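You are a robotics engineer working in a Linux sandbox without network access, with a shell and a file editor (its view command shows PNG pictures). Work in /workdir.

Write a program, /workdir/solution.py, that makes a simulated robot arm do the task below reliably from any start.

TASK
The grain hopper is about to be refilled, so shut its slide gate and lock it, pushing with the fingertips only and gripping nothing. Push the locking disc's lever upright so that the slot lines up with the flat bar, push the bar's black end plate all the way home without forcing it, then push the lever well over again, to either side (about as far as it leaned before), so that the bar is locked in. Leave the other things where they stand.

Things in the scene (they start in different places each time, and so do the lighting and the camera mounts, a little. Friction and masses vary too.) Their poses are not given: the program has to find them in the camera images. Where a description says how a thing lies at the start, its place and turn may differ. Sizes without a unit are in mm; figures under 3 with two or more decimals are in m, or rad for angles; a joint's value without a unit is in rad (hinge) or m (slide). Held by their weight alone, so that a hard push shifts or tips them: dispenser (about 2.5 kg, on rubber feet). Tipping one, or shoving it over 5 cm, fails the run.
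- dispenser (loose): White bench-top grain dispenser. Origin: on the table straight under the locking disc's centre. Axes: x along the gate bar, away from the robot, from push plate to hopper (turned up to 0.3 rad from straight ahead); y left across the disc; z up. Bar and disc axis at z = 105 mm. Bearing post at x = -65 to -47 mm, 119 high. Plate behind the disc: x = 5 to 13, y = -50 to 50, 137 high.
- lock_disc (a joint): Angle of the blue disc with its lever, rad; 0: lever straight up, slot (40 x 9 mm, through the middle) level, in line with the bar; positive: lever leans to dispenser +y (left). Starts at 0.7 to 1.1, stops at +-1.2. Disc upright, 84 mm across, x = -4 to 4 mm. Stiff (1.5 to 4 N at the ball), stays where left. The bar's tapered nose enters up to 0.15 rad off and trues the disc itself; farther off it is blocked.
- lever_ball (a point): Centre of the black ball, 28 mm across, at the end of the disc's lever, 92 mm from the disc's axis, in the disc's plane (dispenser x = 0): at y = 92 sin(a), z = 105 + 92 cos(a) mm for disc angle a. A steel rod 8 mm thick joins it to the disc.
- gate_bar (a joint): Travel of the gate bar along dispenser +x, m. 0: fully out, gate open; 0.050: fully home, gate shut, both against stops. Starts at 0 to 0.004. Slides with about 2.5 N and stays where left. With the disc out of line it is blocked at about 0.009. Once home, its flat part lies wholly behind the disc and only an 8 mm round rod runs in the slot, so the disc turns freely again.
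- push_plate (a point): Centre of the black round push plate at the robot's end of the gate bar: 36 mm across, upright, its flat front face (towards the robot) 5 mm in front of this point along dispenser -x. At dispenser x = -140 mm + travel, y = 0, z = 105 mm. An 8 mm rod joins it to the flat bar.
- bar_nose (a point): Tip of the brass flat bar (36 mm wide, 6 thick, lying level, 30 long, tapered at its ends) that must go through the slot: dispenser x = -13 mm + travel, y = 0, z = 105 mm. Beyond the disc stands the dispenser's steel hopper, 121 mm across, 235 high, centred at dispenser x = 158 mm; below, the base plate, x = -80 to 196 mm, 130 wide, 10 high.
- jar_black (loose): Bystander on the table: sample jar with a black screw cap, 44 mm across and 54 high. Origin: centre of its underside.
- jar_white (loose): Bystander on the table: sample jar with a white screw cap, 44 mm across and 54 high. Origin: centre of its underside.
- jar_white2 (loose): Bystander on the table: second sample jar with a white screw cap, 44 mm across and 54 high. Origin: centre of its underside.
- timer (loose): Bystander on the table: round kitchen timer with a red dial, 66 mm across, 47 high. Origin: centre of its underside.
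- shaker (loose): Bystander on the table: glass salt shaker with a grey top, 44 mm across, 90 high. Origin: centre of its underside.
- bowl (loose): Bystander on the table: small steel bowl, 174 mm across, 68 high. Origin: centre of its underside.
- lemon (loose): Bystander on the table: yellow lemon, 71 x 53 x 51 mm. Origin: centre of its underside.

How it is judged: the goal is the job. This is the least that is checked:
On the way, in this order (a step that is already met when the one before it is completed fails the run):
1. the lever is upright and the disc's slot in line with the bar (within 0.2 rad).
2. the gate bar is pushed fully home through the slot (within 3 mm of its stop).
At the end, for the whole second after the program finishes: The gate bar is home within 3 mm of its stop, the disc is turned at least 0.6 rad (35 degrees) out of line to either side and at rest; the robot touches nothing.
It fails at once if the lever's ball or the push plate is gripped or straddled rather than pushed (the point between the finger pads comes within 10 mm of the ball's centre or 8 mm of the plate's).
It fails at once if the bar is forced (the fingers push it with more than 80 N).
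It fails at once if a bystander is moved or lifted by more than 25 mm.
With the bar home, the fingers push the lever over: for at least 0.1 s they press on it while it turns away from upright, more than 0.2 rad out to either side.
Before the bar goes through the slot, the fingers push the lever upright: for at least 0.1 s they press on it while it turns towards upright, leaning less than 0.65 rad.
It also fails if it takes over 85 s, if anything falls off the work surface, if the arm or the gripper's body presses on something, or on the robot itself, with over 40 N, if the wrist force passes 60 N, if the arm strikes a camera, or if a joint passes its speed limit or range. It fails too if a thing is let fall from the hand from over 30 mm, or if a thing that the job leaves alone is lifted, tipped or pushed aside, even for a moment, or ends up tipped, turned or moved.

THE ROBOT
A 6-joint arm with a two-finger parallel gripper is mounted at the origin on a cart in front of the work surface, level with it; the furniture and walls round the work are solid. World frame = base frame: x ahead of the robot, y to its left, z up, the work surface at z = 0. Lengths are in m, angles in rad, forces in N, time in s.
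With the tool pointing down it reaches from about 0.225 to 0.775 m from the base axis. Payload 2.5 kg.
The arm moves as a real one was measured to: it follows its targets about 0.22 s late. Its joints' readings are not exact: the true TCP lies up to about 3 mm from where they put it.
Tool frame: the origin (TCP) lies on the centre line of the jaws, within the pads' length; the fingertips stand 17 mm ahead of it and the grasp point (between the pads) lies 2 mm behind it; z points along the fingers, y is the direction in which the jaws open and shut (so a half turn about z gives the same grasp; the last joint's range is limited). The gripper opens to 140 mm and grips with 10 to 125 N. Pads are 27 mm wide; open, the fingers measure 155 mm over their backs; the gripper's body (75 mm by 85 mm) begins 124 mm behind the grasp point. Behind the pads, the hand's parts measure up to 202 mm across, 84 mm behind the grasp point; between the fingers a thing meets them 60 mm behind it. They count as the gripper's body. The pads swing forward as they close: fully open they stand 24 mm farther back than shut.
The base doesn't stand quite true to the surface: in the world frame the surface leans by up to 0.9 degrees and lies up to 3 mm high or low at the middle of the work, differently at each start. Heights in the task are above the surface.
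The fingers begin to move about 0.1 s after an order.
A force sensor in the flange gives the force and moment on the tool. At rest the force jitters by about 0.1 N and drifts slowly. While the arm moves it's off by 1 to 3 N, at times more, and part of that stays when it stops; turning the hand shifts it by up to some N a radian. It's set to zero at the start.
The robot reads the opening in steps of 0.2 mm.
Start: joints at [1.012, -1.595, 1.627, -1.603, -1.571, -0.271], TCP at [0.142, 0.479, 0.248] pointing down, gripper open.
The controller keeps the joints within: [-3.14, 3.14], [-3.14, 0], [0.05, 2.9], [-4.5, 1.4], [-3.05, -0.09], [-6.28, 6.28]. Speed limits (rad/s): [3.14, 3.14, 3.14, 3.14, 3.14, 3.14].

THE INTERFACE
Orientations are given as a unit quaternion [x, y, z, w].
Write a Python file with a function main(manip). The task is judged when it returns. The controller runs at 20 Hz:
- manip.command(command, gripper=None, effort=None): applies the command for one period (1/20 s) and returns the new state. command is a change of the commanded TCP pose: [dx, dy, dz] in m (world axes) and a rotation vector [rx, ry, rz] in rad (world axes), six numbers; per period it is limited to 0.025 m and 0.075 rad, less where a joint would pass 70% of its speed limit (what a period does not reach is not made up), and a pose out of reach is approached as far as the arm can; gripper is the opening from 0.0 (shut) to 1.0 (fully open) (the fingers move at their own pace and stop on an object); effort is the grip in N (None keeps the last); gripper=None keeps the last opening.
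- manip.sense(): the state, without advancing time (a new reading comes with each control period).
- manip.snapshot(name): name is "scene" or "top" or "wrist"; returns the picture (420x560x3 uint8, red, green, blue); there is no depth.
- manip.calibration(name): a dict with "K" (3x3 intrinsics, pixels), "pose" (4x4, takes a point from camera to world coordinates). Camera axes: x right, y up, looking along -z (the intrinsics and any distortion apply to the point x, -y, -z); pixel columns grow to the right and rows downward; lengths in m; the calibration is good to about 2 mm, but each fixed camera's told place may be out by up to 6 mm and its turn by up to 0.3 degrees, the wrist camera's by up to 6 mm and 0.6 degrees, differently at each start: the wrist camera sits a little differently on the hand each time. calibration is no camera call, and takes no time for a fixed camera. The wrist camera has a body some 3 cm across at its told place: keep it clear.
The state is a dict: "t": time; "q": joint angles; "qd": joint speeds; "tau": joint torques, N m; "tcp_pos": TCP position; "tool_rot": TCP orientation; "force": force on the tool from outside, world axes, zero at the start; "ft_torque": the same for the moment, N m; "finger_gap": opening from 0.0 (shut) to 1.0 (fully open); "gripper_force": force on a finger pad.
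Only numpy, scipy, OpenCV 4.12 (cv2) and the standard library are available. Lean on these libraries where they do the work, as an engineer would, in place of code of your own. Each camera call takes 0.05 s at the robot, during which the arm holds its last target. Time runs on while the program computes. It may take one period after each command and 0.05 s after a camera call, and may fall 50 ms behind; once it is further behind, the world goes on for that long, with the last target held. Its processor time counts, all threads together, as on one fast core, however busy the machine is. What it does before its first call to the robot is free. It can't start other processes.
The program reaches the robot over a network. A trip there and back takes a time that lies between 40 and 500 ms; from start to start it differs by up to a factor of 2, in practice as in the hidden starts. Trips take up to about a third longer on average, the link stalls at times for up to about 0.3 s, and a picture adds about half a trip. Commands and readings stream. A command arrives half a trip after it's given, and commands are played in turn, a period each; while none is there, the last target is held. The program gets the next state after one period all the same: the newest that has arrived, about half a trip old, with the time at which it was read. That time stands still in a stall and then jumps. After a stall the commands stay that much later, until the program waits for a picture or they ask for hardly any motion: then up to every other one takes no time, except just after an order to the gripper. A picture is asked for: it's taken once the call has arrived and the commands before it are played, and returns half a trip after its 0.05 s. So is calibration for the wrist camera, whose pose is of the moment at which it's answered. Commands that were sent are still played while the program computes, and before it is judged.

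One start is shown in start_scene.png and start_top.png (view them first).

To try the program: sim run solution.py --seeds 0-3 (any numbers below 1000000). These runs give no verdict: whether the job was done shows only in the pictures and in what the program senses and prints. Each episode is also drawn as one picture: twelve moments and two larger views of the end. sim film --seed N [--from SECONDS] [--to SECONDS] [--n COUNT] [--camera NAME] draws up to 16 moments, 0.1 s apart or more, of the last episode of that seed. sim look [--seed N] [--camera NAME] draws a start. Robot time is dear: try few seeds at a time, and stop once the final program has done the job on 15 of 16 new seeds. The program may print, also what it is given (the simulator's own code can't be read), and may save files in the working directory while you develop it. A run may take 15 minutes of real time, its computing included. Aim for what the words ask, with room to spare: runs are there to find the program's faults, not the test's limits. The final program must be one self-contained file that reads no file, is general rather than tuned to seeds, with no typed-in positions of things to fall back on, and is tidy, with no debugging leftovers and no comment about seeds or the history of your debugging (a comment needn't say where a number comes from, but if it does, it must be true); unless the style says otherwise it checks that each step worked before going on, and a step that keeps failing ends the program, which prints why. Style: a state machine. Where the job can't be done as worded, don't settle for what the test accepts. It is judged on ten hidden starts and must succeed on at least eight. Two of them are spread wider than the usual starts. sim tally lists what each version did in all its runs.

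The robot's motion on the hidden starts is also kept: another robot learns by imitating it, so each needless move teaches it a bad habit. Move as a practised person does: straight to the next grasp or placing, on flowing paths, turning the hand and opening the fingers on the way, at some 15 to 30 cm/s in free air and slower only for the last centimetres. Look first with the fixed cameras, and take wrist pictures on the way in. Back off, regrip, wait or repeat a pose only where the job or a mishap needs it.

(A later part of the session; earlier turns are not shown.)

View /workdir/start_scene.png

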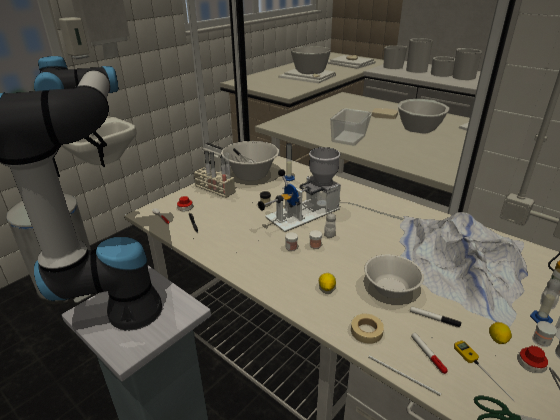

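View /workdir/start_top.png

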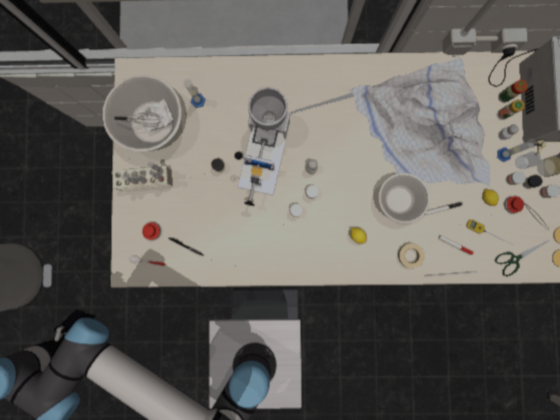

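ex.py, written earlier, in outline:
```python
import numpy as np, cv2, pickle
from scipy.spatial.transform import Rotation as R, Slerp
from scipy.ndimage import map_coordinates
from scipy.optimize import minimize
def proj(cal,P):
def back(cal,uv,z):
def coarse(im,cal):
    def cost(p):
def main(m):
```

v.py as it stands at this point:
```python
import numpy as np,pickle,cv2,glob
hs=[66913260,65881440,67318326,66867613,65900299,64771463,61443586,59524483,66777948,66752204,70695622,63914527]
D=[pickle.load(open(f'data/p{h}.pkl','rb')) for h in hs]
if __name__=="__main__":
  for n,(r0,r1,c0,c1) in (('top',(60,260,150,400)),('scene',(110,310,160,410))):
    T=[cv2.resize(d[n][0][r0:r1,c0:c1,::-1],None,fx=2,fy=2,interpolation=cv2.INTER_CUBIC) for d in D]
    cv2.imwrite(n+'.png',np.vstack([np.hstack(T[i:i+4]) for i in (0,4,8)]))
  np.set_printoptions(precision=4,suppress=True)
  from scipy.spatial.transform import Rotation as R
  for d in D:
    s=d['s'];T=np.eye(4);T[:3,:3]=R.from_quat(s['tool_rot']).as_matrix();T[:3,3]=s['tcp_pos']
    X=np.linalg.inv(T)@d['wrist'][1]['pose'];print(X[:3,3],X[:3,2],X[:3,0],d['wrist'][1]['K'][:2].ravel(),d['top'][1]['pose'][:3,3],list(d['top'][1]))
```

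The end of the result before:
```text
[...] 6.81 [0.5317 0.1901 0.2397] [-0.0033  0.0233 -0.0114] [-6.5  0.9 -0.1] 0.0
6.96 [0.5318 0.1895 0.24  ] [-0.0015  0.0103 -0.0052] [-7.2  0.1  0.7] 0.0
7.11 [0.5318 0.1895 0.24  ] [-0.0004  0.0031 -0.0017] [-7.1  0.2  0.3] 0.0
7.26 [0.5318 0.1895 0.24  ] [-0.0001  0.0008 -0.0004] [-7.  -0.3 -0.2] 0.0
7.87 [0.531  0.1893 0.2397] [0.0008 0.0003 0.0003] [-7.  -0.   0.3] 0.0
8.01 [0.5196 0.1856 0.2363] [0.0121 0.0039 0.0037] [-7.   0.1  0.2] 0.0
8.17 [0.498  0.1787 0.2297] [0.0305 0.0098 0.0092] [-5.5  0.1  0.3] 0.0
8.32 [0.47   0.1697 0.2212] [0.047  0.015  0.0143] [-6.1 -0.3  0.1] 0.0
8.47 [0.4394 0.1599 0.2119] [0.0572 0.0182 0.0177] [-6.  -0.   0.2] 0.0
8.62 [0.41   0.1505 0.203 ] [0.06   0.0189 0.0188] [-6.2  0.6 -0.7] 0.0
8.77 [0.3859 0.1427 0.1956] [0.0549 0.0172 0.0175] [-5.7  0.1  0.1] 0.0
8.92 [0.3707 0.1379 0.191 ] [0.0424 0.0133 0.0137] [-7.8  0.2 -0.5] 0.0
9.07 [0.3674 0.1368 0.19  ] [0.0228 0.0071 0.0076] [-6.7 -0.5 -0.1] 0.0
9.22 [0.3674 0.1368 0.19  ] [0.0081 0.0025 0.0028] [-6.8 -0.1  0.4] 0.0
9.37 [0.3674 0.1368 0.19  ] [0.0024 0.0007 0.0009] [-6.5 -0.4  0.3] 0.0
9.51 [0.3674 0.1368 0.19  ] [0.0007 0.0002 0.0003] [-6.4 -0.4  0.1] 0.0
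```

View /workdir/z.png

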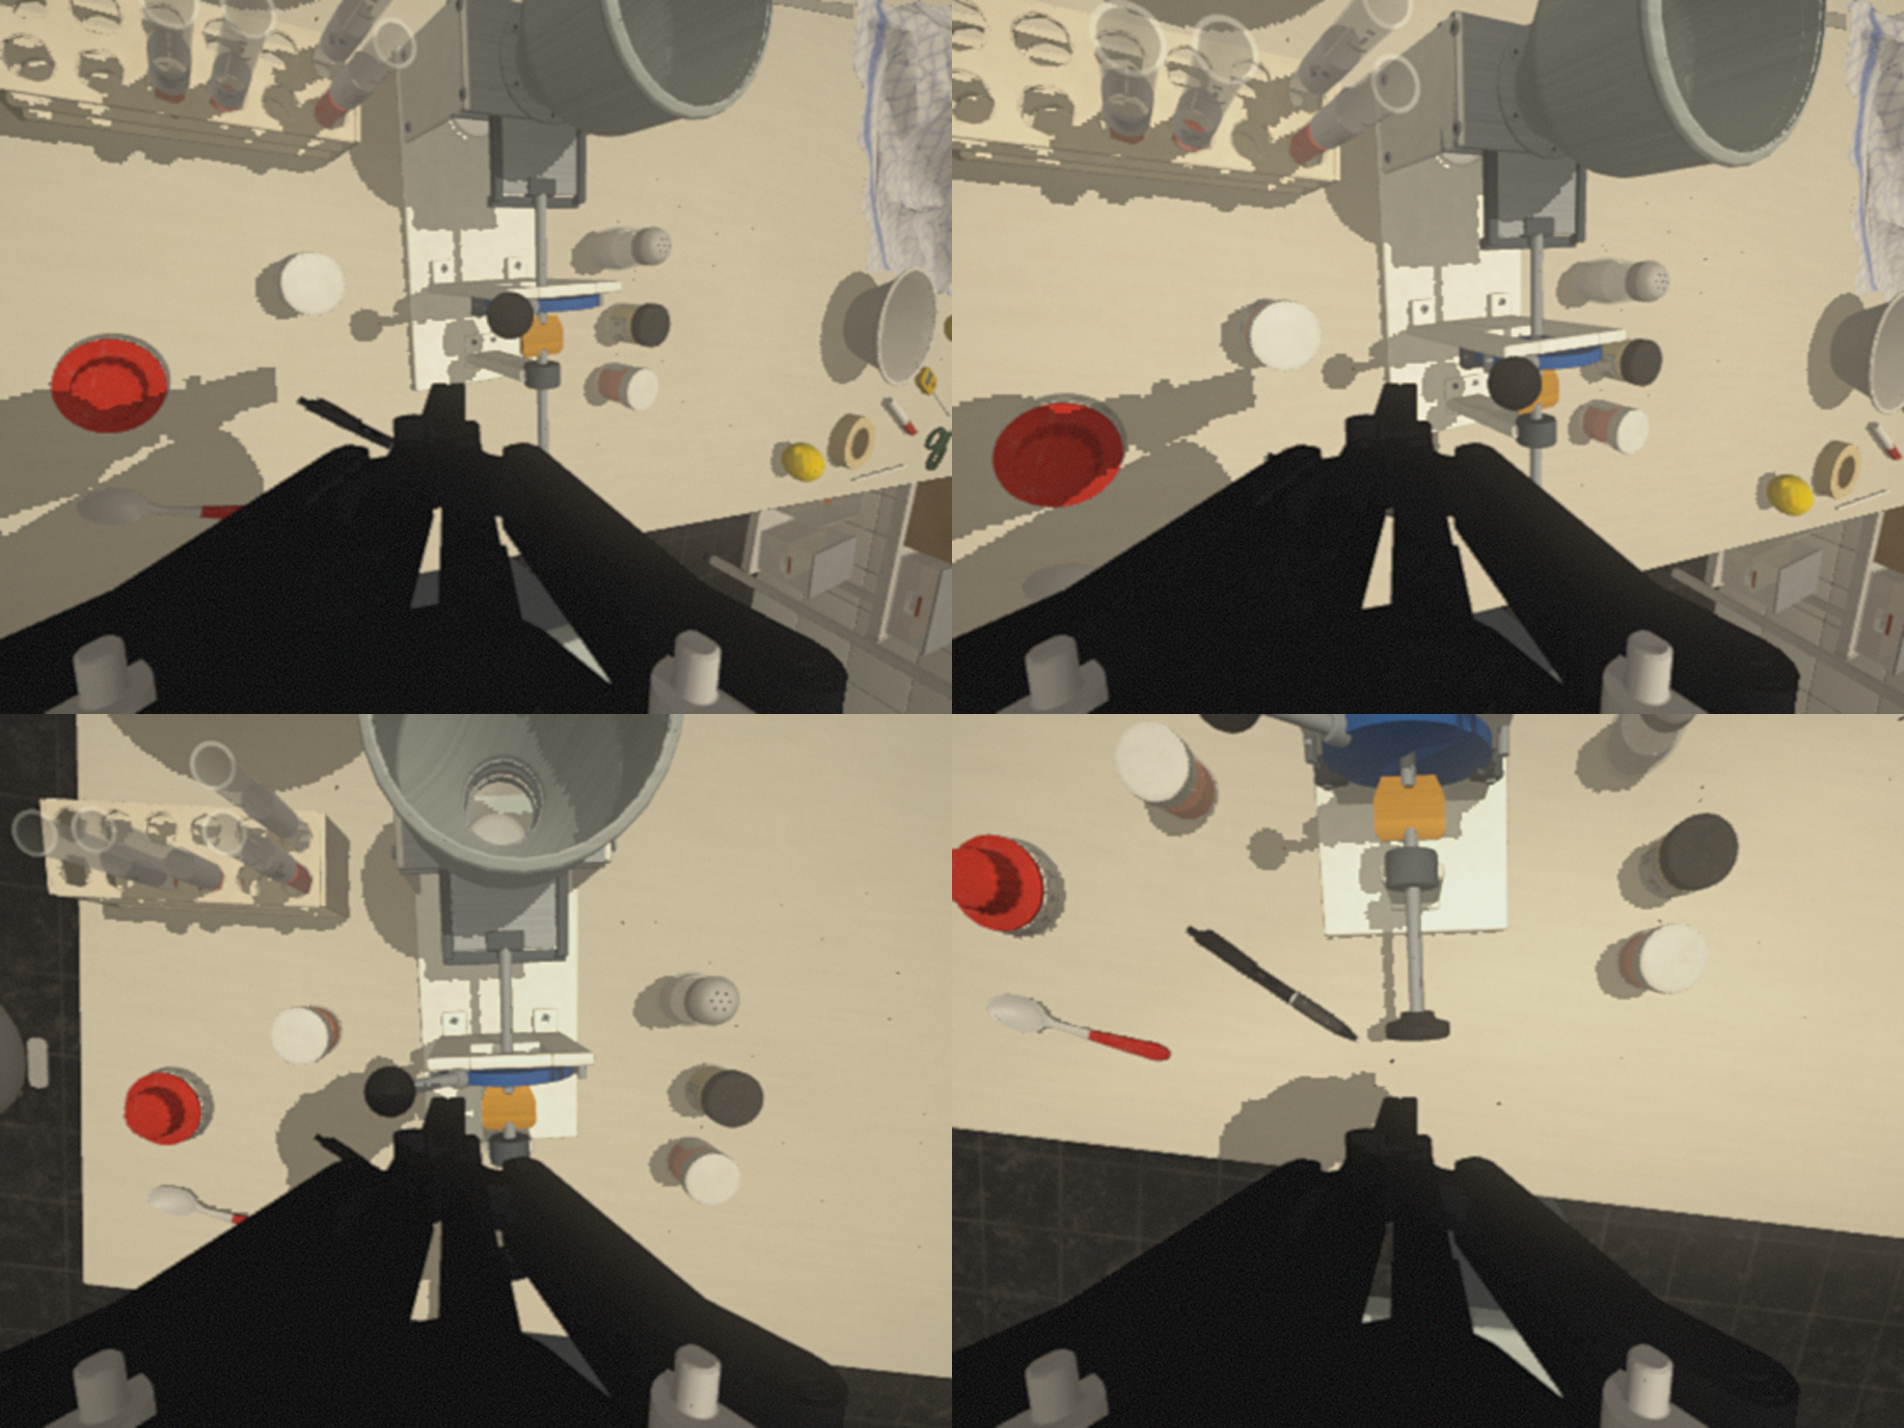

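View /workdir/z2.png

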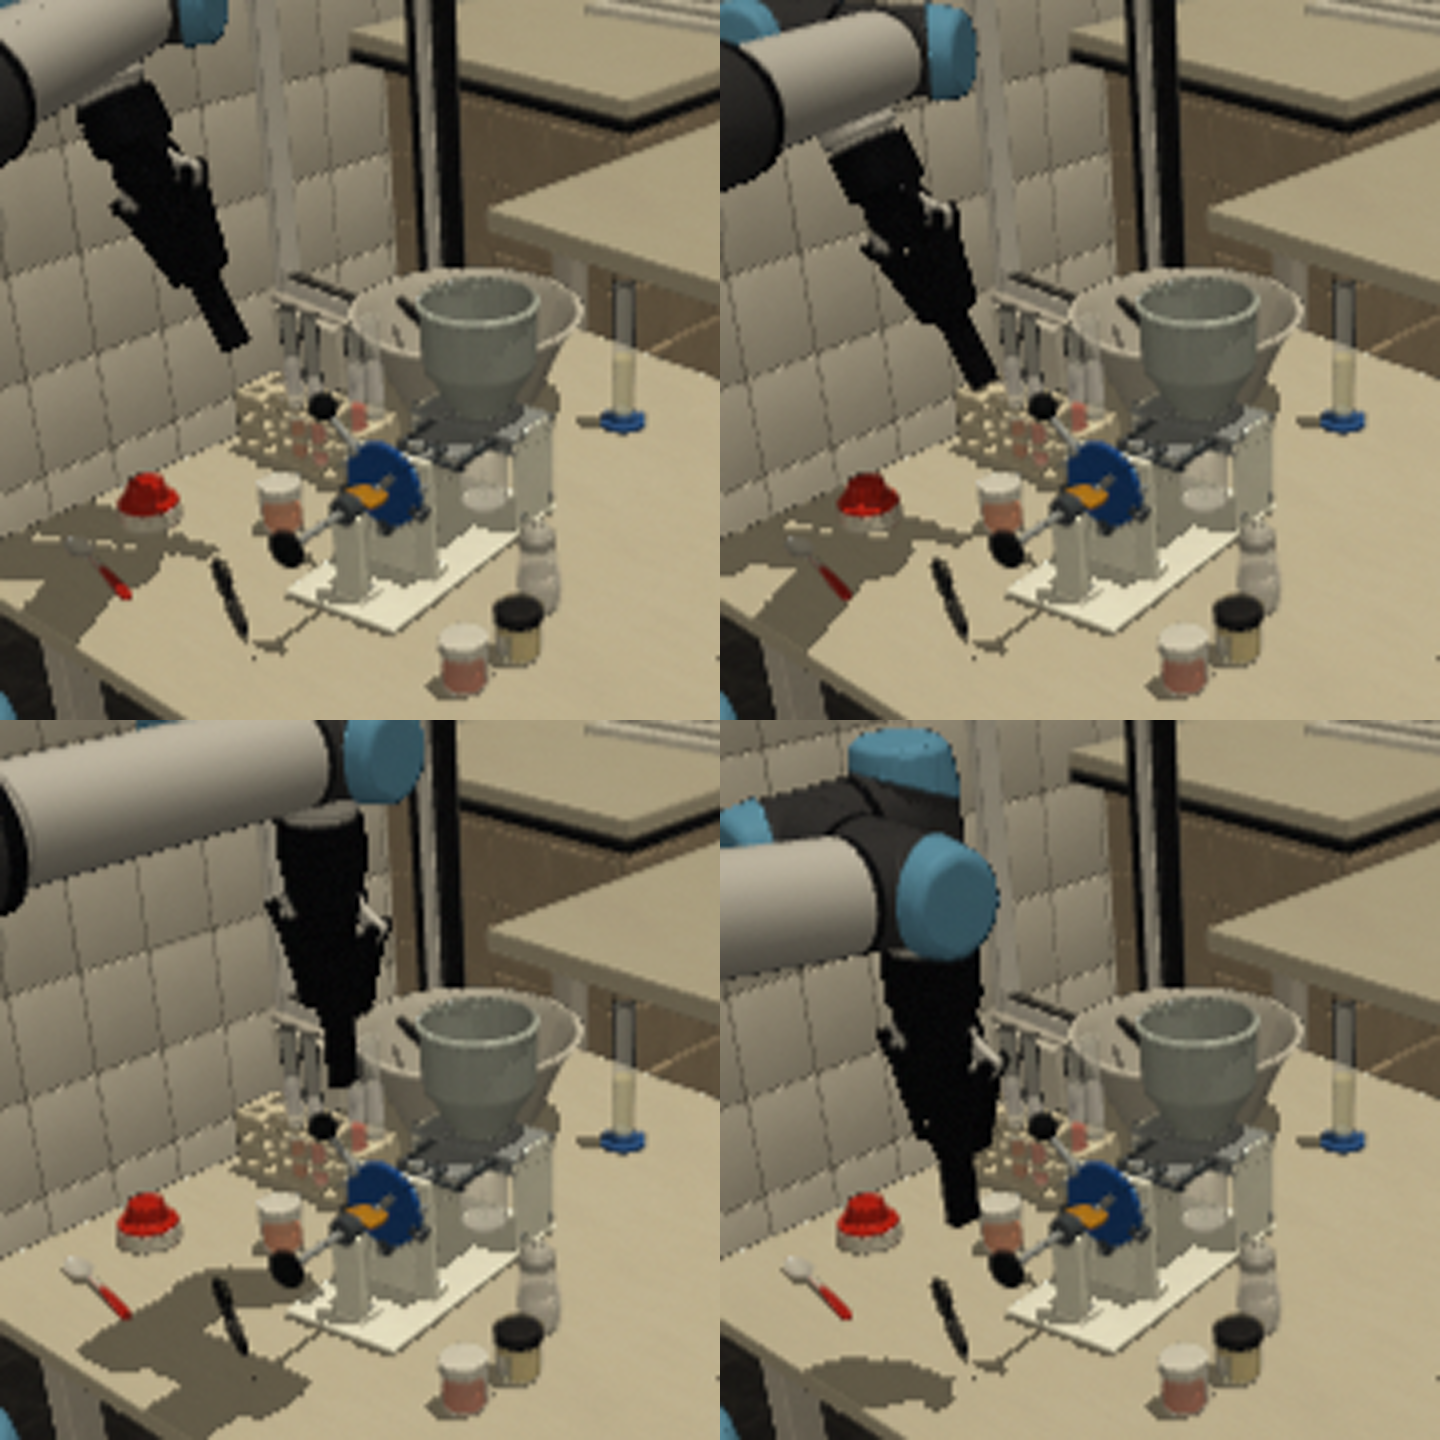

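```bash
cd /workdir; cat > g.py <<'E'
import pickle,cv2,numpy as np
from ex import *
from scipy.optimize import least_squares
np.set_printoptions(precision=4,suppress=True,linewidth=150)
d,log,p=pickle.load(open('data/e65883381.pkl','rb'))
W=[x for x in d if x[0]=='wrist']
def tri(obs): 
    r=least_squares(lambda P:np.concatenate([proj(W[i][2],P)-np.array(uv)/1.7 for i,uv in obs]),[.6,.2,.1]);return r.x,r.fun
print('tube',tri([(0,(391,45)),(1,(444,84)),(2,(222,118))]))
print('ball',tri([(0,(510,315)),(1,(562,384)),(2,(390,377))]))
# rectified view at bar height
Rz=R.from_euler('z',p[2]).as_matrix();o=np.array([p[0],p[1],0]);out=[]
for w in (W[3],W[2]):
    xs=np.arange(20,-160,-.2);ys=np.arange(50,-50,-.2)
    G=np.stack(np.broadcast_arrays(xs[:,None],ys[None],106.),-1)/1000
    uv=proj(w[2],G@Rz.T+o).astype(np.float32)
    im=cv2.remap(w[1],uv[...,0],uv[...,1],cv2.INTER_CUBIC)[...,::-1].copy()
    im[::50,::4]=255;im[::4,::50]=255;out.append(im)
out.append(cv2.resize(W[3][1][205:295,220:310,::-1],None,fx=10,fy=10,interpolation=cv2.INTER_NEAREST))
cv2.imwrite('z.png',np.hstack(out))
def fk(q,dh,tool):
    T=np.diag([-1.,-1,1,1])
    for qi,(dd,a,al) in zip(q,dh):
        c,s,ca,sa=np.cos(qi),np.sin(qi),np.cos(al),np.sin(al)
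        T=T@np.array([[c,-s*ca,s*sa,a*c],[s,c*ca,-c*sa,a*s],[0,sa,ca,dd],[0,0,0,1]])
    T[:3,3]+=T[:3,2]*tool;return T
h=np.pi/2
ur5=[(.089159,0,h),(0,-.425,0),(0,-.39225,0),(.10915,0,h),(.09465,0,-h),(.0823,0,0)]
ur5e=[(.1625,0,h),(0,-.425,0),(0,-.3922,0),(.1333,0,h),(.0997,0,-h),(.0996,0,0)]
s=d[0][3]
for dh in (ur5,ur5e): print(fk(s['q'],dh,0)[:3,3],s['tcp_pos'])
dh=ur5e if abs(fk(s['q'],ur5e,0)[0,3]-s['tcp_pos'][0])<.003 else ur5
tool=fk(s['q'],dh,0)[2,3]-s['tcp_pos'][2];print(tool)
R0=fk(s['q'],dh,tool)[:3,:3].T@R.from_quat(s['tool_rot']).as_matrix()
def ik(P,Q):
    def f(q):
        T=fk(q,dh,tool);return np.r_[T[:3,3]-P,.3*R.from_matrix(T[:3,:3]@R0@Q.T).as_rotvec()]
    r=least_squares(f,[0,-1.4,1.5,-1.6,-1.57,-.3]);return r.x,round(np.abs(r.fun).max(),4)
for pit in (0,.15,.3):
  for P,t,yaw in (([.75,-.1,.21],0,0),([.75,-.1,.17],-.6,.5),([.75,-.1,.17],-.6,-.5),([.8,.1,.17],.6,-.5),([.7,.1,.17],.6,.5),([.33,0,.12],0,0)):
    print(pit,P,t,yaw,*ik(P,(R.from_euler('ZXY',[yaw,-t,-pit])*R.from_euler('x',np.pi)).as_matrix()))
print([round(x[1]['gripper_force'],1) for x in log[::20]])
E
python3 g.py
```

View /workdir/z.png

```text
tube (array([0.644 , 0.3165, 0.1823]), array([ 1.3732, -1.264 , -1.1142,  0.5855,  0.0296,  0.5992]))
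ball (array([0.5278, 0.2272, 0.168 ]), array([ 0.0654,  0.4008,  0.0189,  0.1215, -0.0321, -0.5105]))
[0.1603 0.4619 0.4189] [0.1419 0.4794 0.2482]
[0.1425 0.479  0.475 ] [0.1419 0.4794 0.2482]
0.2267594600604359
0 [0.75, -0.1, 0.21] 0 0 [-0.3097 -0.9293  0.8441 -1.4857 -1.5708 -0.3097] 0.0
0 [0.75, -0.1, 0.17] -0.6 0.5 [-0.4635 -0.4039 -0.     -0.702  -1.224  -1.0345] 0.0125
0 [0.75, -0.1, 0.17] -0.6 -0.5 [-0.5651 -1.0367  1.2539 -1.7435 -0.9722 -0.0788] 0.0
0 [0.8, 0.1, 0.17] 0.6 -0.5 [ 0.1413 -0.3779 -0.     -0.924  -2.0561  0.6804] 0.028
0 [0.7, 0.1, 0.17] 0.6 0.5 [ 0.2026 -1.1262  1.4544 -2.0969 -2.1411 -0.3556] 0.0
0 [0.33, 0, 0.12] 0 0 [-0.4158 -1.9985  2.2639 -1.8361 -1.5708 -0.4158] 0.0
0.15 [0.75, -0.1, 0.21] 0 0 [-0.331  -1.0672  1.1084 -1.7539 -1.5222 -0.3275] 0.0
0.15 [0.75, -0.1, 0.17] -0.6 0.5 [-0.5012 -0.5497  0.3057 -0.8815 -1.1297 -1.0561] 0.0
0.15 [0.75, -0.1, 0.17] -0.6 -0.5 [-0.5668 -1.1351  1.4594 -2.0313 -0.9679  0.0221] 0.0
0.15 [0.8, 0.1, 0.17] 0.6 -0.5 [ 0.1731 -0.3695 -0.     -0.9698 -2.1348  0.6825] 0.0095
0.15 [0.7, 0.1, 0.17] 0.6 0.5 [ 0.1757 -1.2067  1.626  -2.3633 -2.0732 -0.4677] 0.0
0.15 [0.33, 0, 0.12] 0 0 [-0.4938 -2.1521  2.3788 -1.9298 -1.4999 -0.4891] 0.0
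0.3 [0.75, -0.1, 0.21] 0 0 [-0.3548 -1.1738  1.3286 -2.0078 -1.4679 -0.3402] 0.0
0.3 [0.75, -0.1, 0.17] -0.6 0.5 [-0.5472 -0.745   0.7091 -1.1499 -1.0173 -1.0644] 0.0
0.3 [0.75, -0.1, 0.17] -0.6 -0.5 [-0.5619 -1.2062  1.6366 -2.3215 -0.9804  0.1297] 0.0
0.3 [0.8, 0.1, 0.17] 0.6 -0.5 [ 0.203  -0.5766  0.4526 -1.2916 -2.2175  0.6617] 0.0
0.3 [0.7, 0.1, 0.17] 0.6 0.5 [ 0.1379 -1.2682  1.779  -2.6167 -1.982  -0.5698] 0.0
0.3 [0.33, 0, 0.12] 0 0 [-0.6074 -2.3274  2.4921 -1.9843 -1.4013 -0.5862] 0.0
[0.0, 0.0, 0.0, 0.0, 0.0, 0.0, 0.0, 0.0]
```

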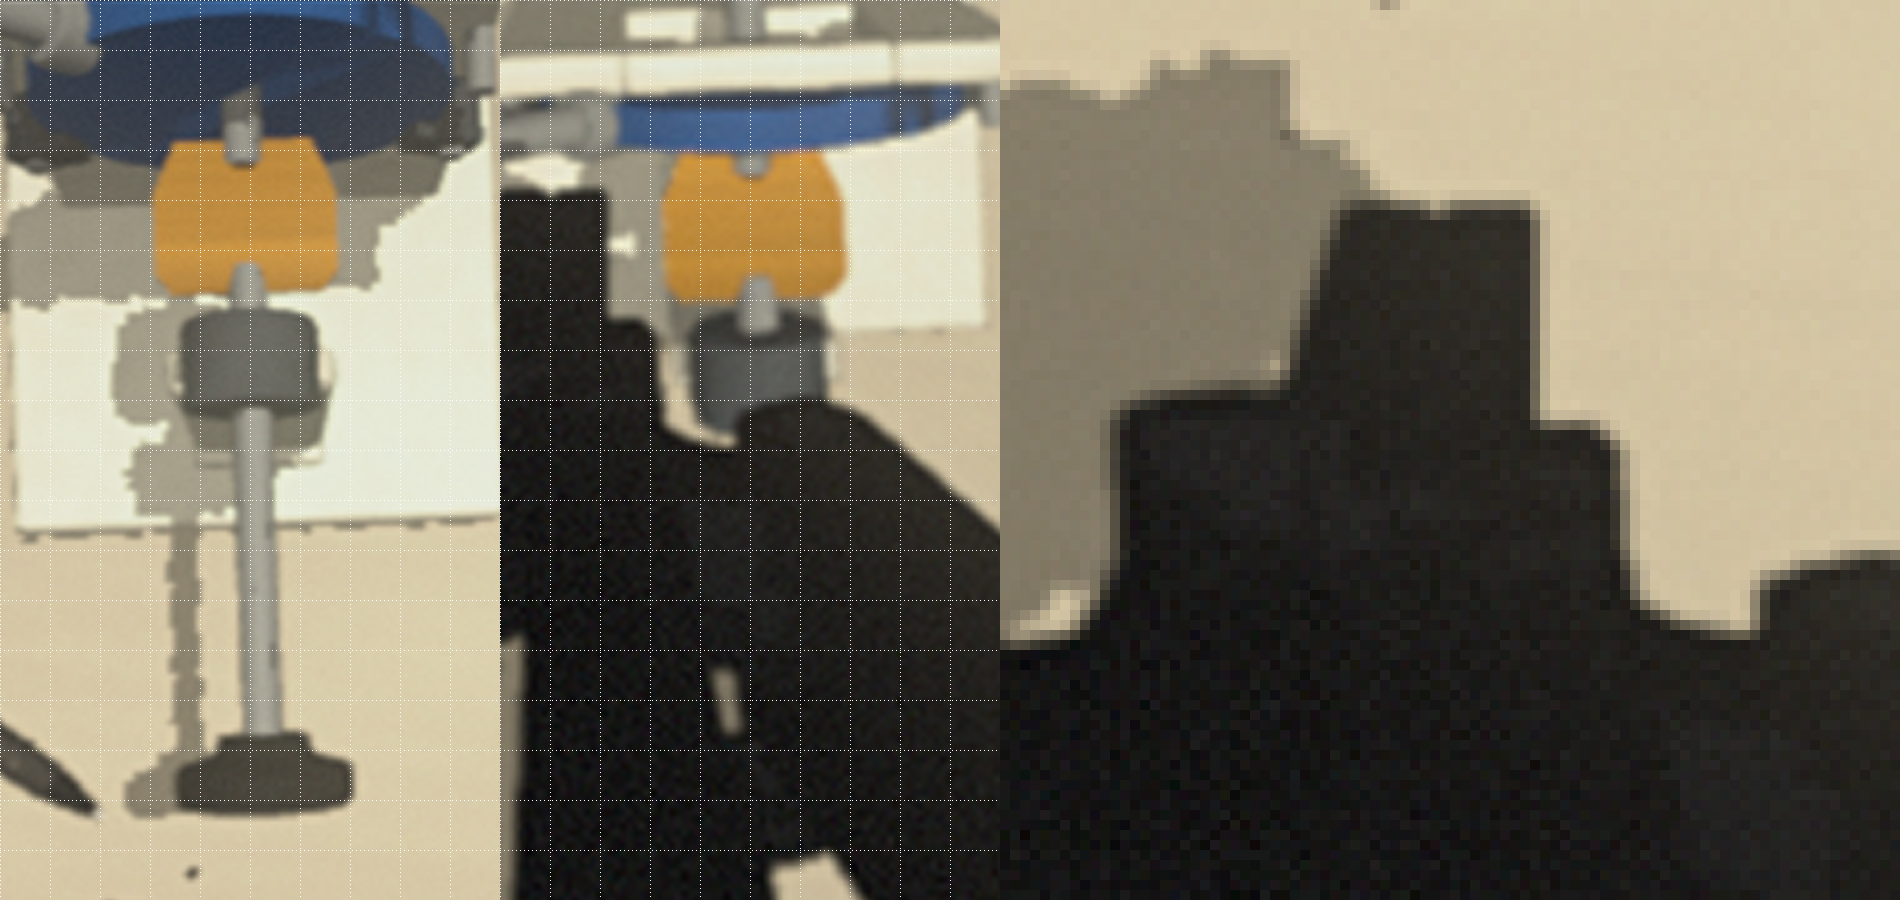

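```bash
cd /workdir; cat > solution.py <<'E'
"""Shut and lock the grain dispenser's slide gate, pushing with the shut fingers.

The top camera finds the dispenser and a wrist picture on the way in refines it.
The back of a fingertip then rolls the lever upright, the fingertips' front edge
pushes the bar home until its stop is felt, and the lever is pushed over to the
other side. Lengths are in m, angles in rad, forces in N.
"""
from itertools import product

import cv2
import numpy as np
from scipy.interpolate import BPoly
from scipy.linalg import cholesky
from scipy.ndimage import convolve1d, map_coordinates
from scipy.optimize import least_squares
from scipy.spatial.transform import Rotation

cv2.setNumThreads(1)

# The dispenser, in its own frame.
AXIS_Z = 0.105
DISC_RADIUS = 0.042
LEVER_LENGTH = 0.092
LEVER_STOP = 1.2
BALL_RADIUS = 0.014
PLATE_X = -0.140
PLATE_FACE_X = -0.145
BRASS_X = -0.028
STROKE = 0.050

# The hand.
TIP_AHEAD = 0.017        # fingertips ahead of the TCP
PAD_HALF_WIDTH = 0.0135  # along tool x
SHUT_HALF_WIDTH = 0.0075  # along tool y, over the backs of the shut fingers
GRIP = 20.0
PITCH = 0.3              # the hand leans back, so that only the tips meet the plate
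TILT_SHARE = 0.55        # the hand tilts sideways by this share of the lever's angle

# Motion.
PERIOD = 0.05
FREE_SPEED = 0.28
NEAR_SPEED = 0.16
LEVER_SPEED = 0.08
BAR_SPEED = 0.045
CREEP_SPEED = 0.006
TURN_SPEED = 0.9
BLEND = np.hanning(9)[1:-1] / np.hanning(9).sum()

# Checks.
UPRIGHT_TOLERANCE = 0.09
LOCK_TOLERANCE = 0.15
HOME_TOLERANCE = 0.005
STOP_FORCE = 4.0
JAM_FORCE = 12.0
MIN_CONTRAST = 0.2
MAX_TRIES = 3
TIME_LIMIT = 70.0


class Failure(Exception):
    """The job cannot go on."""


# ------------------------------------------------------------------- geometry

def ball_centre(angle):
    """The lever's ball in the dispenser frame, for one disc angle or many."""
    return np.stack([np.zeros_like(angle), LEVER_LENGTH * np.sin(angle),
                     AXIS_Z + LEVER_LENGTH * np.cos(angle)], axis=-1)


def ring(x, radius):
    """Points on a circle round the x axis."""
    turn = np.linspace(0, 2 * np.pi, 24, endpoint=False)
    return np.column_stack([np.full_like(turn, x), radius * np.sin(turn), radius * np.cos(turn)])


# Points whose convex hull is each part's shape, about the part's own centre.
SHAPES = {
    "ball": np.vstack([ring(BALL_RADIUS * np.sin(t), BALL_RADIUS * np.cos(t))
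                       for t in np.linspace(-np.pi / 2, np.pi / 2, 13)]),
    "plate": np.vstack([ring(-0.005, 0.018), ring(0.003, 0.018), ring(0.009, 0.008)]),
    "brass": np.array([(x, side * y, z) for (x, y), side, z in product(
        [(0.015, 0.014), (0.004, 0.018), (-0.012, 0.018), (-0.015, 0.015)],
        (-1, 1), (-0.003, 0.003))]),
    "tips": np.array(list(product([0.0], (-SHUT_HALF_WIDTH, SHUT_HALF_WIDTH), (0.0, -0.05)))),
}
COLOURS = {"ball": "black", "plate": "black", "brass": "brass", "tips": "black"}


def hand_rotation(yaw, tilt, pitch):
    """Tool orientation: pointing down, the hand leaning left by tilt and back by pitch."""
    return Rotation.from_euler("ZXY", [yaw, -tilt, -pitch]) * Rotation.from_euler("x", np.pi)


def tool_pose(state):
    """The 4x4 pose of the tool in a robot state."""
    pose = np.eye(4)
    pose[:3, :3] = Rotation.from_quat(state["tool_rot"]).as_matrix()
    pose[:3, 3] = state["tcp_pos"]
    return pose


def fingertips(state):
    """Where the shut fingertips are in a robot state."""
    return (tool_pose(state) @ [0, 0, TIP_AHEAD, 1])[:3]


# --------------------------------------------------------------------- vision

class Picture:
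    """A calibrated picture, as maps (0 to 1) of the colours of interest.

    A wrist picture also has the pose of the tool at the moment it was taken.
    """

    def __init__(self, image, intrinsics, pose, tool=None):
        self.intrinsics, self.pose, self.tool = np.asarray(intrinsics), np.asarray(pose), tool
        red, green, blue = cv2.split(image.astype(np.float32) + 8)
        value = cv2.max(cv2.max(red, green), blue)
        bright = float(np.percentile(value[::6, ::6], 80))
        warmth = (red - blue) / (red + blue)
        self.maps = {"black": np.clip((0.7 - value / bright) / 0.5, 0, 1),
                     "brass": np.clip((warmth - 0.17) / 0.18, 0, 1),
                     "blue": np.clip((-warmth - 0.05) / 0.2, 0, 1)}

    def project(self, points, error=np.zeros(6)):
        """Pixels of world points; error is the camera's shift and turn in its own axes."""
        local = (points - self.pose[:3, 3]) @ self.pose[:3, :3] - error[:3]
        local = (local @ cv2.Rodrigues(error[3:])[0]) * [1, -1, -1]
        return (local / local[..., 2:]) @ self.intrinsics[:2].T

    def on_plane(self, pixel, height):
        """The world point at a given height that is seen at a pixel."""
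        ray = self.pose[:3, :3] @ (np.linalg.solve(self.intrinsics, [*pixel, 1]) * [1, -1, -1])
        return self.pose[:3, 3] + ray * (height - self.pose[2, 3]) / ray[2]

    def colour_at(self, colour, points):
        """How strongly a colour shows at world points."""
        pixels = self.project(points)
        return map_coordinates(self.maps[colour], [pixels[..., 1], pixels[..., 0]], order=1)

    def match_outline(self, colour, pixels, reach):
        """Slide the outline of pixels over a colour's edges, up to reach pixels.

        Returns the best shift and the mean contrast along the outline there.
        """
        fine = 8
        corner = np.floor(pixels.min(axis=0)) - 4
        size = (np.ceil(pixels.max(axis=0)) + 5 - corner).astype(int)
        hull = cv2.convexHull(np.round((pixels - corner + 0.5) * fine - 0.5).astype(np.int32))
        shape = cv2.fillConvexPoly(np.zeros(size[::-1] * fine, np.float32), hull, 1.0)
        template = edges(cv2.resize(shape, size, interpolation=cv2.INTER_AREA))
        window = cv2.getRectSubPix(self.maps[colour], size + 2 * reach,
                                   tuple(corner + (size - 1) / 2))
        score = cv2.matchTemplate(edges(window), template, cv2.TM_CCORR) / np.sum(template ** 2)
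        _, contrast, _, (col, row) = cv2.minMaxLoc(score)
        if not (0 < col < 2 * reach and 0 < row < 2 * reach and contrast > 0):
            return np.zeros(2), 0.0
        near = np.array([score[row, col - 1:col + 2], score[row - 1:row + 2, col]])
        fraction = (near[:, 2] - near[:, 0]) / (2 * (2 * contrast - near[:, 0] - near[:, 2]) + 1e-9)
        return np.array([col, row]) + fraction - reach, contrast


def edges(image):
    """The smoothed gradient of an image, as two channels."""
    smooth = cv2.GaussianBlur(image, (0, 0), 0.8)
    return cv2.merge([cv2.Sobel(smooth, cv2.CV_32F, 1, 0), cv2.Sobel(smooth, cv2.CV_32F, 0, 1)])


def search_dispenser(picture):
    """Rough x, y, yaw and lever angle from the top picture, or None.

    Each brass-coloured spot is tried as the flat bar at every yaw: the blue
    disc, the black ball and the black push plate must all show round it.
    """
    _, _, stats, spots = cv2.connectedComponentsWithStats(
        (picture.maps["brass"] > 0.4).astype(np.uint8))
    areas = stats[:, cv2.CC_STAT_AREA]
    yaws, angles = np.arange(-1.0, 1.01, 0.04), np.arange(0.5, LEVER_STOP, 0.05)
    turns = Rotation.from_euler("z", yaws[:, None]).as_matrix()
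    rim = np.linspace(-1, 1, 9)
    probes = np.vstack([
        np.column_stack([0 * rim, DISC_RADIUS * np.sin(rim), AXIS_Z + DISC_RADIUS * np.cos(rim)]),
        [PLATE_X, 0, AXIS_Z], ball_centre(angles)]) - [BRASS_X, 0, AXIS_Z]
    best_score, best = 0.02, None
    for spot in spots[(areas > 25) & (areas < 300)]:
        bar = picture.on_plane(spot, AXIS_Z)
        points = bar + np.einsum("yij,pj->ypi", turns, probes)
        disc = picture.colour_at("blue", points[:, :len(rim)]).mean(axis=1)
        black = picture.colour_at("black", points[:, len(rim):])
        score = (disc * black[:, 0])[:, None] * black[:, 1:]
        if score.max() > best_score:
            i, j = np.unravel_index(score.argmax(), score.shape)
            origin = bar - turns[i] @ [BRASS_X, 0, AXIS_Z]
            best_score, best = score.max(), (origin[0], origin[1], yaws[i], angles[j])
    return best


class Dispenser:
    """Gaussian estimate of the dispenser's pose and joints and of the cameras' errors."""

    ORIGIN, LEAN, YAW, ANGLE, TRAVEL = slice(0, 3), slice(3, 5), 5, 6, 7
    TOP_ERROR, WRIST_ERROR = slice(8, 14), slice(14, 20)

    def __init__(self, x, y, yaw, angle):
        self.mean = np.r_[x, y, 0, 0, 0, yaw, angle, 0.002, np.zeros(12)]
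        self.cov = np.diag(np.r_[0.03, 0.03, 0.002, 0.007, 0.007, 0.2, 0.3, 0.0012,
                                 [0.0035] * 3, [0.003] * 3, [0.0035] * 3, [0.006] * 3] ** 2)

    @property
    def angle(self):
        return self.mean[self.ANGLE]

    @property
    def yaw(self):
        return self.mean[self.YAW]

    def _axes(self, values):
        lean = cv2.Rodrigues(np.append(values[self.LEAN], 0.0))[0]
        return lean @ cv2.Rodrigues(np.array([0.0, 0.0, values[self.YAW]]))[0]

    def to_world(self, points):
        return np.asarray(points) @ self._axes(self.mean).T + self.mean[self.ORIGIN]

    def from_world(self, points):
        return (points - self.mean[self.ORIGIN]) @ self._axes(self.mean)

    def _pixels(self, values, picture, part, offsets=0.0):
        """Where a part's centre, or points about it, would show in a picture."""
        if part == "tips":
            centre = np.array([PAD_HALF_WIDTH, 0, TIP_AHEAD])
            axes, origin = picture.tool[:3, :3], picture.tool[:3, 3]
        else:
            if part == "ball":
                centre = ball_centre(values[self.ANGLE])
            else:
                along = PLATE_X if part == "plate" else BRASS_X
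                centre = np.array([along + values[self.TRAVEL], 0, AXIS_Z])
            axes, origin = self._axes(values), values[self.ORIGIN]
        error = values[self.TOP_ERROR if picture.tool is None else self.WRIST_ERROR]
        return picture.project((centre + offsets) @ axes.T + origin, error)

    def _find(self, values, picture, part, reach):
        """A part's pixel near where the given values put it, and its contrast."""
        outline = self._pixels(values, picture, part, SHAPES[part])
        shift, contrast = picture.match_outline(COLOURS[part], outline, reach)
        return self._pixels(values, picture, part) + shift, contrast

    def _update(self, picture, seen, noise):
        """Fit the estimate to the pixels at which parts were seen."""
        whiten = cholesky(np.linalg.inv(self.cov))

        def residuals(values):
            misses = [self._pixels(values, picture, part) - pixel for part, pixel in seen.items()]
            return np.concatenate([np.ravel(misses) / noise, whiten @ (values - self.mean)])

        fit = least_squares(residuals, self.mean, method="lm", ftol=1e-3)
        if np.linalg.norm(fit.fun) > 7:
            return False
        self.mean, self.cov = fit.x, np.linalg.inv(fit.jac.T @ fit.jac)
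        return True

    def observe(self, picture, parts, reach, noise):
        """Find the parts near their expected places and fit to them; False if that fails."""
        found = {part: self._find(self.mean, picture, part, reach) for part in parts}
        if min(contrast for _, contrast in found.values()) < MIN_CONTRAST:
            return False
        return self._update(picture, {part: pixel for part, (pixel, _) in found.items()}, noise)

    def pushed(self, angle, shove=0.001):
        """The lever should now be near this angle; the dispenser may have shifted a little."""
        self.mean[self.ANGLE] = angle
        self.cov[self.ANGLE, :] = self.cov[:, self.ANGLE] = 0
        self.cov[self.ANGLE, self.ANGLE] = 0.3 ** 2
        self.cov[:2, :2] += np.eye(2) * shove ** 2

    def scan_lever(self, picture, shove):
        """Look for the ball along the whole of its arc; False if it is not seen."""
        def contrast(angle):
            values = self.mean.copy()
            values[self.ANGLE] = angle
            return self._find(values, picture, "ball", 12)[1]

        self.pushed(max(np.linspace(-LEVER_STOP, LEVER_STOP, 17), key=contrast), shove)
        return self.observe(picture, ["ball"], 14, 1.0)


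# --------------------------------------------------------------------- motion

class Path:
    """A fingertip path from the arm's present target, laid out in the dispenser frame."""

    def __init__(self, arm, dispenser):
        self.dispenser = dispenser
        self.start = dispenser.from_world(arm.target[:3])
        self.poses = [arm.target]
        self.times = [0.0]

    def through(self, points, tilts, speeds):
        """Go on through points, each with its hand tilt and speed."""
        for point, tilt, speed in zip(self.dispenser.to_world(points), tilts, speeds):
            self._append(np.r_[point, self.dispenser.yaw, tilt, PITCH], speed)
        return self

    def curve(self, controls, tilt, speeds):
        """Go on along a Bezier curve, turning the hand on the way; speeds span the curve."""
        last = self.poses[-1]
        share = np.linspace(0, 1, 41)[1:]
        corners = np.vstack([last[:3], self.dispenser.to_world(controls)])
        points = BPoly(corners[:, None], [0, 1])(share)
        turn = np.outer(share, np.array([self.dispenser.yaw, tilt, PITCH]) - last[3:])
        profile = np.interp(share, np.linspace(0, 1, len(speeds)), speeds)
        for pose, speed in zip(np.hstack([points, last[3:] + turn]), profile):
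            self._append(pose, speed)
        return self

    def _append(self, pose, speed):
        step = pose - self.poses[-1]
        self.times.append(self.times[-1] + max(np.linalg.norm(step[:3]) / speed,
                                               np.linalg.norm(step[3:]) / TURN_SPEED))
        self.poses.append(pose)

    def samples(self):
        """One pose per control period, with corners and changes of speed blended."""
        margin = len(BLEND) // 2
        clock = np.arange(1 - margin, np.ceil(self.times[-1] / PERIOD) + margin + 1) * PERIOD
        poses = np.column_stack([np.interp(clock, self.times, column)
                                 for column in np.transpose(self.poses)])
        return convolve1d(poses, BLEND, axis=0, mode="nearest")


class Arm:
    """The robot with its fingers shut. Its target is fingertip x, y, z, yaw, tilt and pitch."""

    def __init__(self, manip):
        self.manip = manip
        lens = manip.calibration("wrist")
        self.state = manip.sense()
        tool = tool_pose(self.state)
        self.intrinsics = lens["K"]
        self.camera_mount = np.linalg.inv(tool) @ lens["pose"]
        self.position, self.rotation = tool[:3, 3], Rotation.from_matrix(tool[:3, :3])
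        angles = (self.rotation * Rotation.from_euler("x", -np.pi)).as_euler("ZXY")
        self.target = np.r_[fingertips(self.state), angles * [1, -1, -1]]

    def step(self, target):
        rotation = hand_rotation(*target[3:])
        position = target[:3] - rotation.apply([0, 0, TIP_AHEAD])
        change = np.r_[position - self.position, (rotation * self.rotation.inv()).as_rotvec()]
        self.state = self.manip.command(change, gripper=0.0, effort=GRIP)
        self.target, self.position, self.rotation = target, position, rotation

    def follow(self, path, blocked=None):
        """Run a path to its end, or return False as soon as blocked(state) says so."""
        for target in path.samples():
            self.step(target)
            if blocked and blocked(self.state):
                self.ease_off()
                return False
        return True

    def ease_off(self):
        """Bring the target back to where the lagging arm is."""
        lead = self.target[:3] - fingertips(self.state)
        lead *= min(1.0, 0.02 / (np.linalg.norm(lead) + 1e-9))
        self.step(self.target - np.r_[lead, 0, 0, 0])

    def wrist_picture(self):
        """Let the arm catch up with its target and take a picture."""
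        for _ in range(14):
            if np.linalg.norm(self.target[:3] - fingertips(self.state)) < 0.0025:
                break
            self.step(self.target)
        image = self.manip.snapshot("wrist")
        self.state = self.manip.sense()
        tool = tool_pose(self.state)
        return Picture(image, self.intrinsics, tool @ self.camera_mount, tool)


class ForceRise:
    """How far the force has risen above its recent level, which hides the sensor's drift."""

    def __init__(self, memory):
        self.memory, self.forces = memory, []

    def __call__(self, state):
        self.forces.append(state["force"])
        earlier = self.forces[-self.memory:-3] or self.forces[:1]
        return state["force"] - np.median(earlier, axis=0)


def beside_ball(angle, side, gap=0.0, lift=0.0):
    """Fingertip place for pushing the ball from its left (side 1) or right (side -1).

    gap stands the finger off the ball and lift draws it back along the hand.
    The finger reaches further past the ball while it raises the lever, and
    gives that up on the way, so that the ball rolls on it and does not bind.
    """
    axes = hand_rotation(0.0, TILT_SHARE * angle, PITCH).as_matrix()
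    overlap = 0.008 + 0.006 * max(side * angle, 0.0)
    return (ball_centre(angle) - axes[:, 1] * side * (BALL_RADIUS + SHUT_HALF_WIDTH + gap)
            + axes[:, 2] * (overlap - lift))


def viewpoint(angle, side):
    """Fingertip place near the lever from which the wrist camera sees ball and bar."""
    return beside_ball(angle, side, gap=0.012, lift=0.055) - [0.03, 0, 0]


def at_plate(travel):
    """Fingertip place that puts the tips' front edge on the push plate's centre."""
    return (np.array([PLATE_FACE_X + travel, 0, AXIS_Z])
            - PAD_HALF_WIDTH * np.array([np.cos(PITCH), 0, np.sin(PITCH)]))


# -------------------------------------------------------------- state machine

class Job:
    """Each state is a method that does its step and returns the next state."""

    def __init__(self, manip):
        self.manip = manip
        self.arm = Arm(manip)
        self.dispenser = None
        self.lock_angle = None
        self.bar_home = False
        self.side = 1
        self.visits = {}

    def run(self):
        state = self.locate
        while state is not None:
            name = state.__name__
            self.visits[name] = self.visits.get(name, 0) + 1
            if self.visits[name] > MAX_TRIES:
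                raise Failure(f"step '{name}' did not work in {MAX_TRIES} tries")
            if self.arm.state["t"] > TIME_LIMIT:
                raise Failure(f"out of time before step '{name}'")
            state = state()

    def report(self, text):
        print(f"{self.arm.state['t']:5.1f} s  {text}")

    def path(self):
        return Path(self.arm, self.dispenser)

    def locate(self):
        """Find the dispenser in the top picture."""
        lens = self.manip.calibration("top")
        picture = Picture(self.manip.snapshot("top"), lens["K"], lens["pose"])
        guess = search_dispenser(picture)
        if guess is not None:
            self.dispenser = Dispenser(*guess)
            if self.dispenser.observe(picture, ["ball", "brass", "plate"], 6, 0.4):
                return self.approach
        self.report("the top camera does not show the dispenser")
        return self.locate

    def approach(self):
        """Fly to the lever, shutting the fingers, and refine the estimate from there."""
        angle = self.dispenser.angle
        retries = self.visits["approach"] - 1
        view = viewpoint(angle, self.side) + np.array([-0.015, 0.01, 0.015]) * retries
        self.arm.follow(self.path().curve([view], TILT_SHARE * angle, [FREE_SPEED]))
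        if not self.dispenser.observe(self.arm.wrist_picture(), ["tips", "ball", "brass"], 20, 0.6):
            self.report("the wrist camera does not show the lever and bar where expected")
            return self.approach
        self.lock_angle = -np.clip(self.dispenser.angle, 0.8, 1.0)
        self.report(f"the lever leans {self.dispenser.angle:.2f} rad")
        return self.raise_lever

    def raise_lever(self):
        """Push the lever upright and check it in a wrist picture."""
        if self.push_lever(0.0):
            seen = self.dispenser.observe(self.arm.wrist_picture(), ["ball"], 14, 1.0)
            if seen and abs(self.dispenser.angle) < UPRIGHT_TOLERANCE:
                self.report(f"the lever is upright, at {self.dispenser.angle:.2f} rad")
                return self.push_bar
        self.report("the lever did not come upright")
        return self.reassess

    def push_bar(self):
        """Swing round to the push plate and push it until the bar's stop is felt."""
        path = self.path()
        front = at_plate(-0.010)
        path.curve([path.start + [-0.03, 0.015 * self.side, 0.005], front + [-0.02, 0, 0.09],
                    front + [-0.04, 0, 0], front], 0.0,
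                   [NEAR_SPEED, FREE_SPEED, FREE_SPEED, NEAR_SPEED, BAR_SPEED])
        path.curve([at_plate(STROKE - 0.004)], 0.0, [BAR_SPEED] * 5 + [3 * CREEP_SPEED])
        path.curve([at_plate(STROKE + HOME_TOLERANCE + 0.003)], 0.0, [CREEP_SPEED])
        ahead = self.dispenser.to_world([1, 0, 0]) - self.dispenser.to_world([0, 0, 0])
        rise = ForceRise(memory=14)

        def travel(state):
            return self.dispenser.from_world(fingertips(state))[0] - at_plate(0.0)[0]

        felt = []

        def blocked(state):
            near_home = travel(state) > STROKE - HOME_TOLERANCE
            if -rise(state) @ ahead > (STOP_FORCE if near_home else JAM_FORCE):
                felt.append(travel(state))
            return bool(felt)

        self.arm.follow(path, blocked)
        self.bar_home = bool(felt) and felt[0] > STROKE - HOME_TOLERANCE
        if self.bar_home:
            self.report(f"the bar is home: its stop was felt at {1000 * felt[0]:.1f} mm")
            return self.lock_lever
        self.report(f"the bar is blocked at {1000 * felt[0]:.1f} mm" if felt
                    else "the bar's stop was not felt")
        return self.reassess

    def lock_lever(self):
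        """Push the lever over, draw back and check it in a wrist picture."""
        if self.push_lever(self.lock_angle):
            self.withdraw()
            seen = self.dispenser.observe(self.arm.wrist_picture(), ["ball"], 14, 1.0)
            if seen and self.is_locked():
                self.report(f"done: the gate is locked, the lever at {self.dispenser.angle:.2f} rad")
                return None
        self.report("the lever did not go over")
        return self.reassess

    def reassess(self):
        """After a mishap: draw back, see how the lever stands and take the job up from there."""
        self.withdraw()
        if not self.dispenser.scan_lever(self.arm.wrist_picture(), shove=0.003):
            self.report("the lever's ball is not in sight")
            return self.reassess
        self.report(f"the lever stands at {self.dispenser.angle:.2f} rad")
        if abs(self.dispenser.angle) < UPRIGHT_TOLERANCE:
            return self.push_bar
        if not self.bar_home:
            return self.raise_lever
        if self.is_locked():
            self.report("done: the gate is locked")
            return None
        return self.lock_lever

    def is_locked(self):
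        return self.dispenser.angle < self.lock_angle + LOCK_TOLERANCE

    def push_lever(self, goal):
        """Come round beside the ball and push it along its arc; False if it jams."""
        angle = self.dispenser.angle
        self.side = 1 if angle > goal else -1
        path = self.path()
        beside = beside_ball(angle, self.side, gap=0.008)
        lead_in = beside_ball(angle, self.side, gap=0.028, lift=0.01) - [0.015, 0, 0]
        path.curve(self.way_out(path.start) + [lead_in, beside], TILT_SHARE * angle,
                   [NEAR_SPEED, NEAR_SPEED, NEAR_SPEED, 0.6 * LEVER_SPEED])
        arc = np.linspace(angle, goal, 30)
        path.through([beside_ball(a, self.side) for a in arc], TILT_SHARE * arc,
                     np.interp(np.linspace(0, 1, len(arc)), [0, 0.2, 0.8, 1],
                               LEVER_SPEED * np.array([0.6, 1, 1, 0.6])))
        rise = ForceRise(memory=24)
        done = self.arm.follow(path, lambda state: np.linalg.norm(rise(state)) > JAM_FORCE)
        self.dispenser.pushed(goal if done else self.arm.target[4] / TILT_SHARE)
        return done

    def withdraw(self):
        """Draw back from the lever or the plate to the lever's viewpoint."""
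        angle = self.dispenser.angle
        path = self.path()
        way_out = self.way_out(path.start) or [beside_ball(angle, self.side, 0.015, 0.015)]
        self.arm.follow(path.curve(way_out + [viewpoint(angle, self.side)],
                                   TILT_SHARE * angle, [NEAR_SPEED]))

    def way_out(self, tip):
        """Curve control points that lift the fingers away from the push plate, if they are there."""
        if tip[0] > at_plate(STROKE + 0.025)[0]:
            return []
        return [tip + [-0.025, 0, 0.025], tip + [0, 0.04 * self.side, 0.09]]


def main(manip):
    try:
        Job(manip).run()
    except Failure as failure:
        print(f"Stopped: {failure}")
E
cat > mkdev.py <<'E'
import sys
src=open('solution.py').read()
extra=open(sys.argv[1]).read() if len(sys.argv)>1 else ''
open('dev.py','w').write(src+'''
import pickle
_main=main
class W:
    def __init__(s,m): s.m=m;s.log=[];s.pics=[];s.est=[]
    def command(s,c,**k):
        r=s.m.command(c,**k);s.log.append((np.array(c),r));return r
    def sense(s): return s.m.sense()
    def calibration(s,n): return s.m.calibration(n)
    def snapshot(s,n):
        r=s.m.snapshot(n);s.pics.append((n,r,s.m.sense()));return r
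def main(m):
    w=W(m);f0=Dispenser._find;u0=Dispenser._update
    def f(s,v,p,part,reach):
        r=f0(s,v,p,part,reach);sh=r[0]-s._pixels(v,p,part)
        if reach!=12: print('   ',part,sh.round(1),round(r[1],2));w.est.append((len(w.pics)-1,s._pixels(v,p,part,SHAPES[part])+sh))
        return r
    def u(s,p,seen,n):
        r=u0(s,p,seen,n);w.mean=s.mean.copy();print('    fit',r,(s.mean[:8]*1000).round(1).tolist(),(s.mean[14:]*1000).round(1).tolist());return r
    Dispenser._find=f;Dispenser._update=u
    try: _main(w)
    finally:
        Dispenser._find=f0;Dispenser._update=u0
        h=int(w.pics[0][1].sum());print(h)
        pickle.dump((w.log,w.pics,w.est,w.mean),open(f'/workdir/data/r{h}.pkl','wb'))
'''+extra)
E
cat > t1.py <<'E'
from v import *
import solution as S,time
np.set_printoptions(precision=3,suppress=True,linewidth=170)
for d in D:
    t=time.process_time()
    p=S.Picture(d['top'][0],d['top'][1]['K'],d['top'][1]['pose']);g=S.search_dispenser(p);m=S.Dispenser(*g)
    c=[m._find(m.mean,p,k,6) for k in ("ball","brass","plate")];sh=[x[0]-m._pixels(m.mean,p,k) for x,k in zip(c,("ball","brass","plate"))]
    print(np.array(g),m.observe(p,["ball","brass","plate"],6,.4),m.mean[[0,1,2,5,6,7]],np.array([x[1] for x in c]),np.ravel(sh).round(1),round(time.process_time()-t,3))
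E
OPENBLAS_NUM_THREADS=1 python3 t1.py
```

```text
[ 0.59  -0.056 -0.48   1.1  ] True [ 0.589 -0.054 -0.    -0.414  1.038  0.003] [0.744 0.743 0.525] [-1.   2.2 -0.1  0.2  1.6  1.4] 0.081
[0.538 0.161 0.12  0.75 ] True [0.536 0.162 0.    0.154 0.81  0.002] [0.706 0.798 0.599] [-1.2  1.5 -0.1  0.6  1.3  0.8] 0.072
[ 0.698 -0.042  0.12   0.85 ] True [ 0.695 -0.042  0.     0.076  0.929  0.003] [0.676 0.819 0.494] [-1.   0.9 -0.1  0.5 -1.7  1.4] 0.071
[ 0.666 -0.054  0.2    0.8  ] True [ 0.663 -0.053 -0.     0.271  0.731  0.002] [0.679 0.733 0.467] [1.4 2.  0.2 0.6 2.5 0.1] 0.071
[ 0.625 -0.045 -0.6    0.9  ] True [ 0.625 -0.044  0.    -0.566  0.942  0.002] [0.705 0.752 0.565] [-1.5  0.4 -0.3  0.3  0.6  1.2] 0.072
[ 0.582  0.112 -0.08   0.75 ] True [ 0.581  0.114 -0.    -0.007  0.692  0.002] [0.764 0.667 0.6  ] [ 0.2  2.  -0.2  0.3  2.2  0.3] 0.071
[ 0.572  0.04  -0.28   0.95 ] True [ 0.571  0.04   0.    -0.262  1.105  0.002] [0.468 0.525 0.351] [-2.   0.3 -0.1  0.2  0.5  0.7] 0.073
[ 0.565  0.153 -0.04   0.85 ] True [ 0.562  0.155 -0.     0.026  0.804  0.003] [0.732 0.837 0.616] [ 0.   2.5 -0.   0.4  2.1  0.7] 0.072
[ 0.621 -0.023  0.44   1.05 ] True [ 0.62  -0.022  0.     0.487  1.088  0.002] [0.695 0.76  0.605] [-0.2  1.9  0.   0.4  1.6 -0.2] 0.075
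[ 0.609 -0.045  0.36   1.15 ] True [ 0.605 -0.044 -0.     0.427  0.984  0.003] [0.712 0.812 0.561] [ 2.3  1.6  0.1  0.6  2.1 -0.2] 0.084
[ 0.651 -0.114 -0.16   1.   ] True [ 0.65  -0.114 -0.    -0.157  0.888  0.002] [0.545 0.737 0.333] [1.8 0.3 0.1 0.3 0.2 0.2] 0.074
[ 0.56  -0.125 -0.52   0.9  ] True [ 0.559 -0.122 -0.    -0.47   0.86   0.003] [0.73  0.681 0.532] [-0.7  1.7 -0.2  0.3  1.2  1. ] 0.071
```

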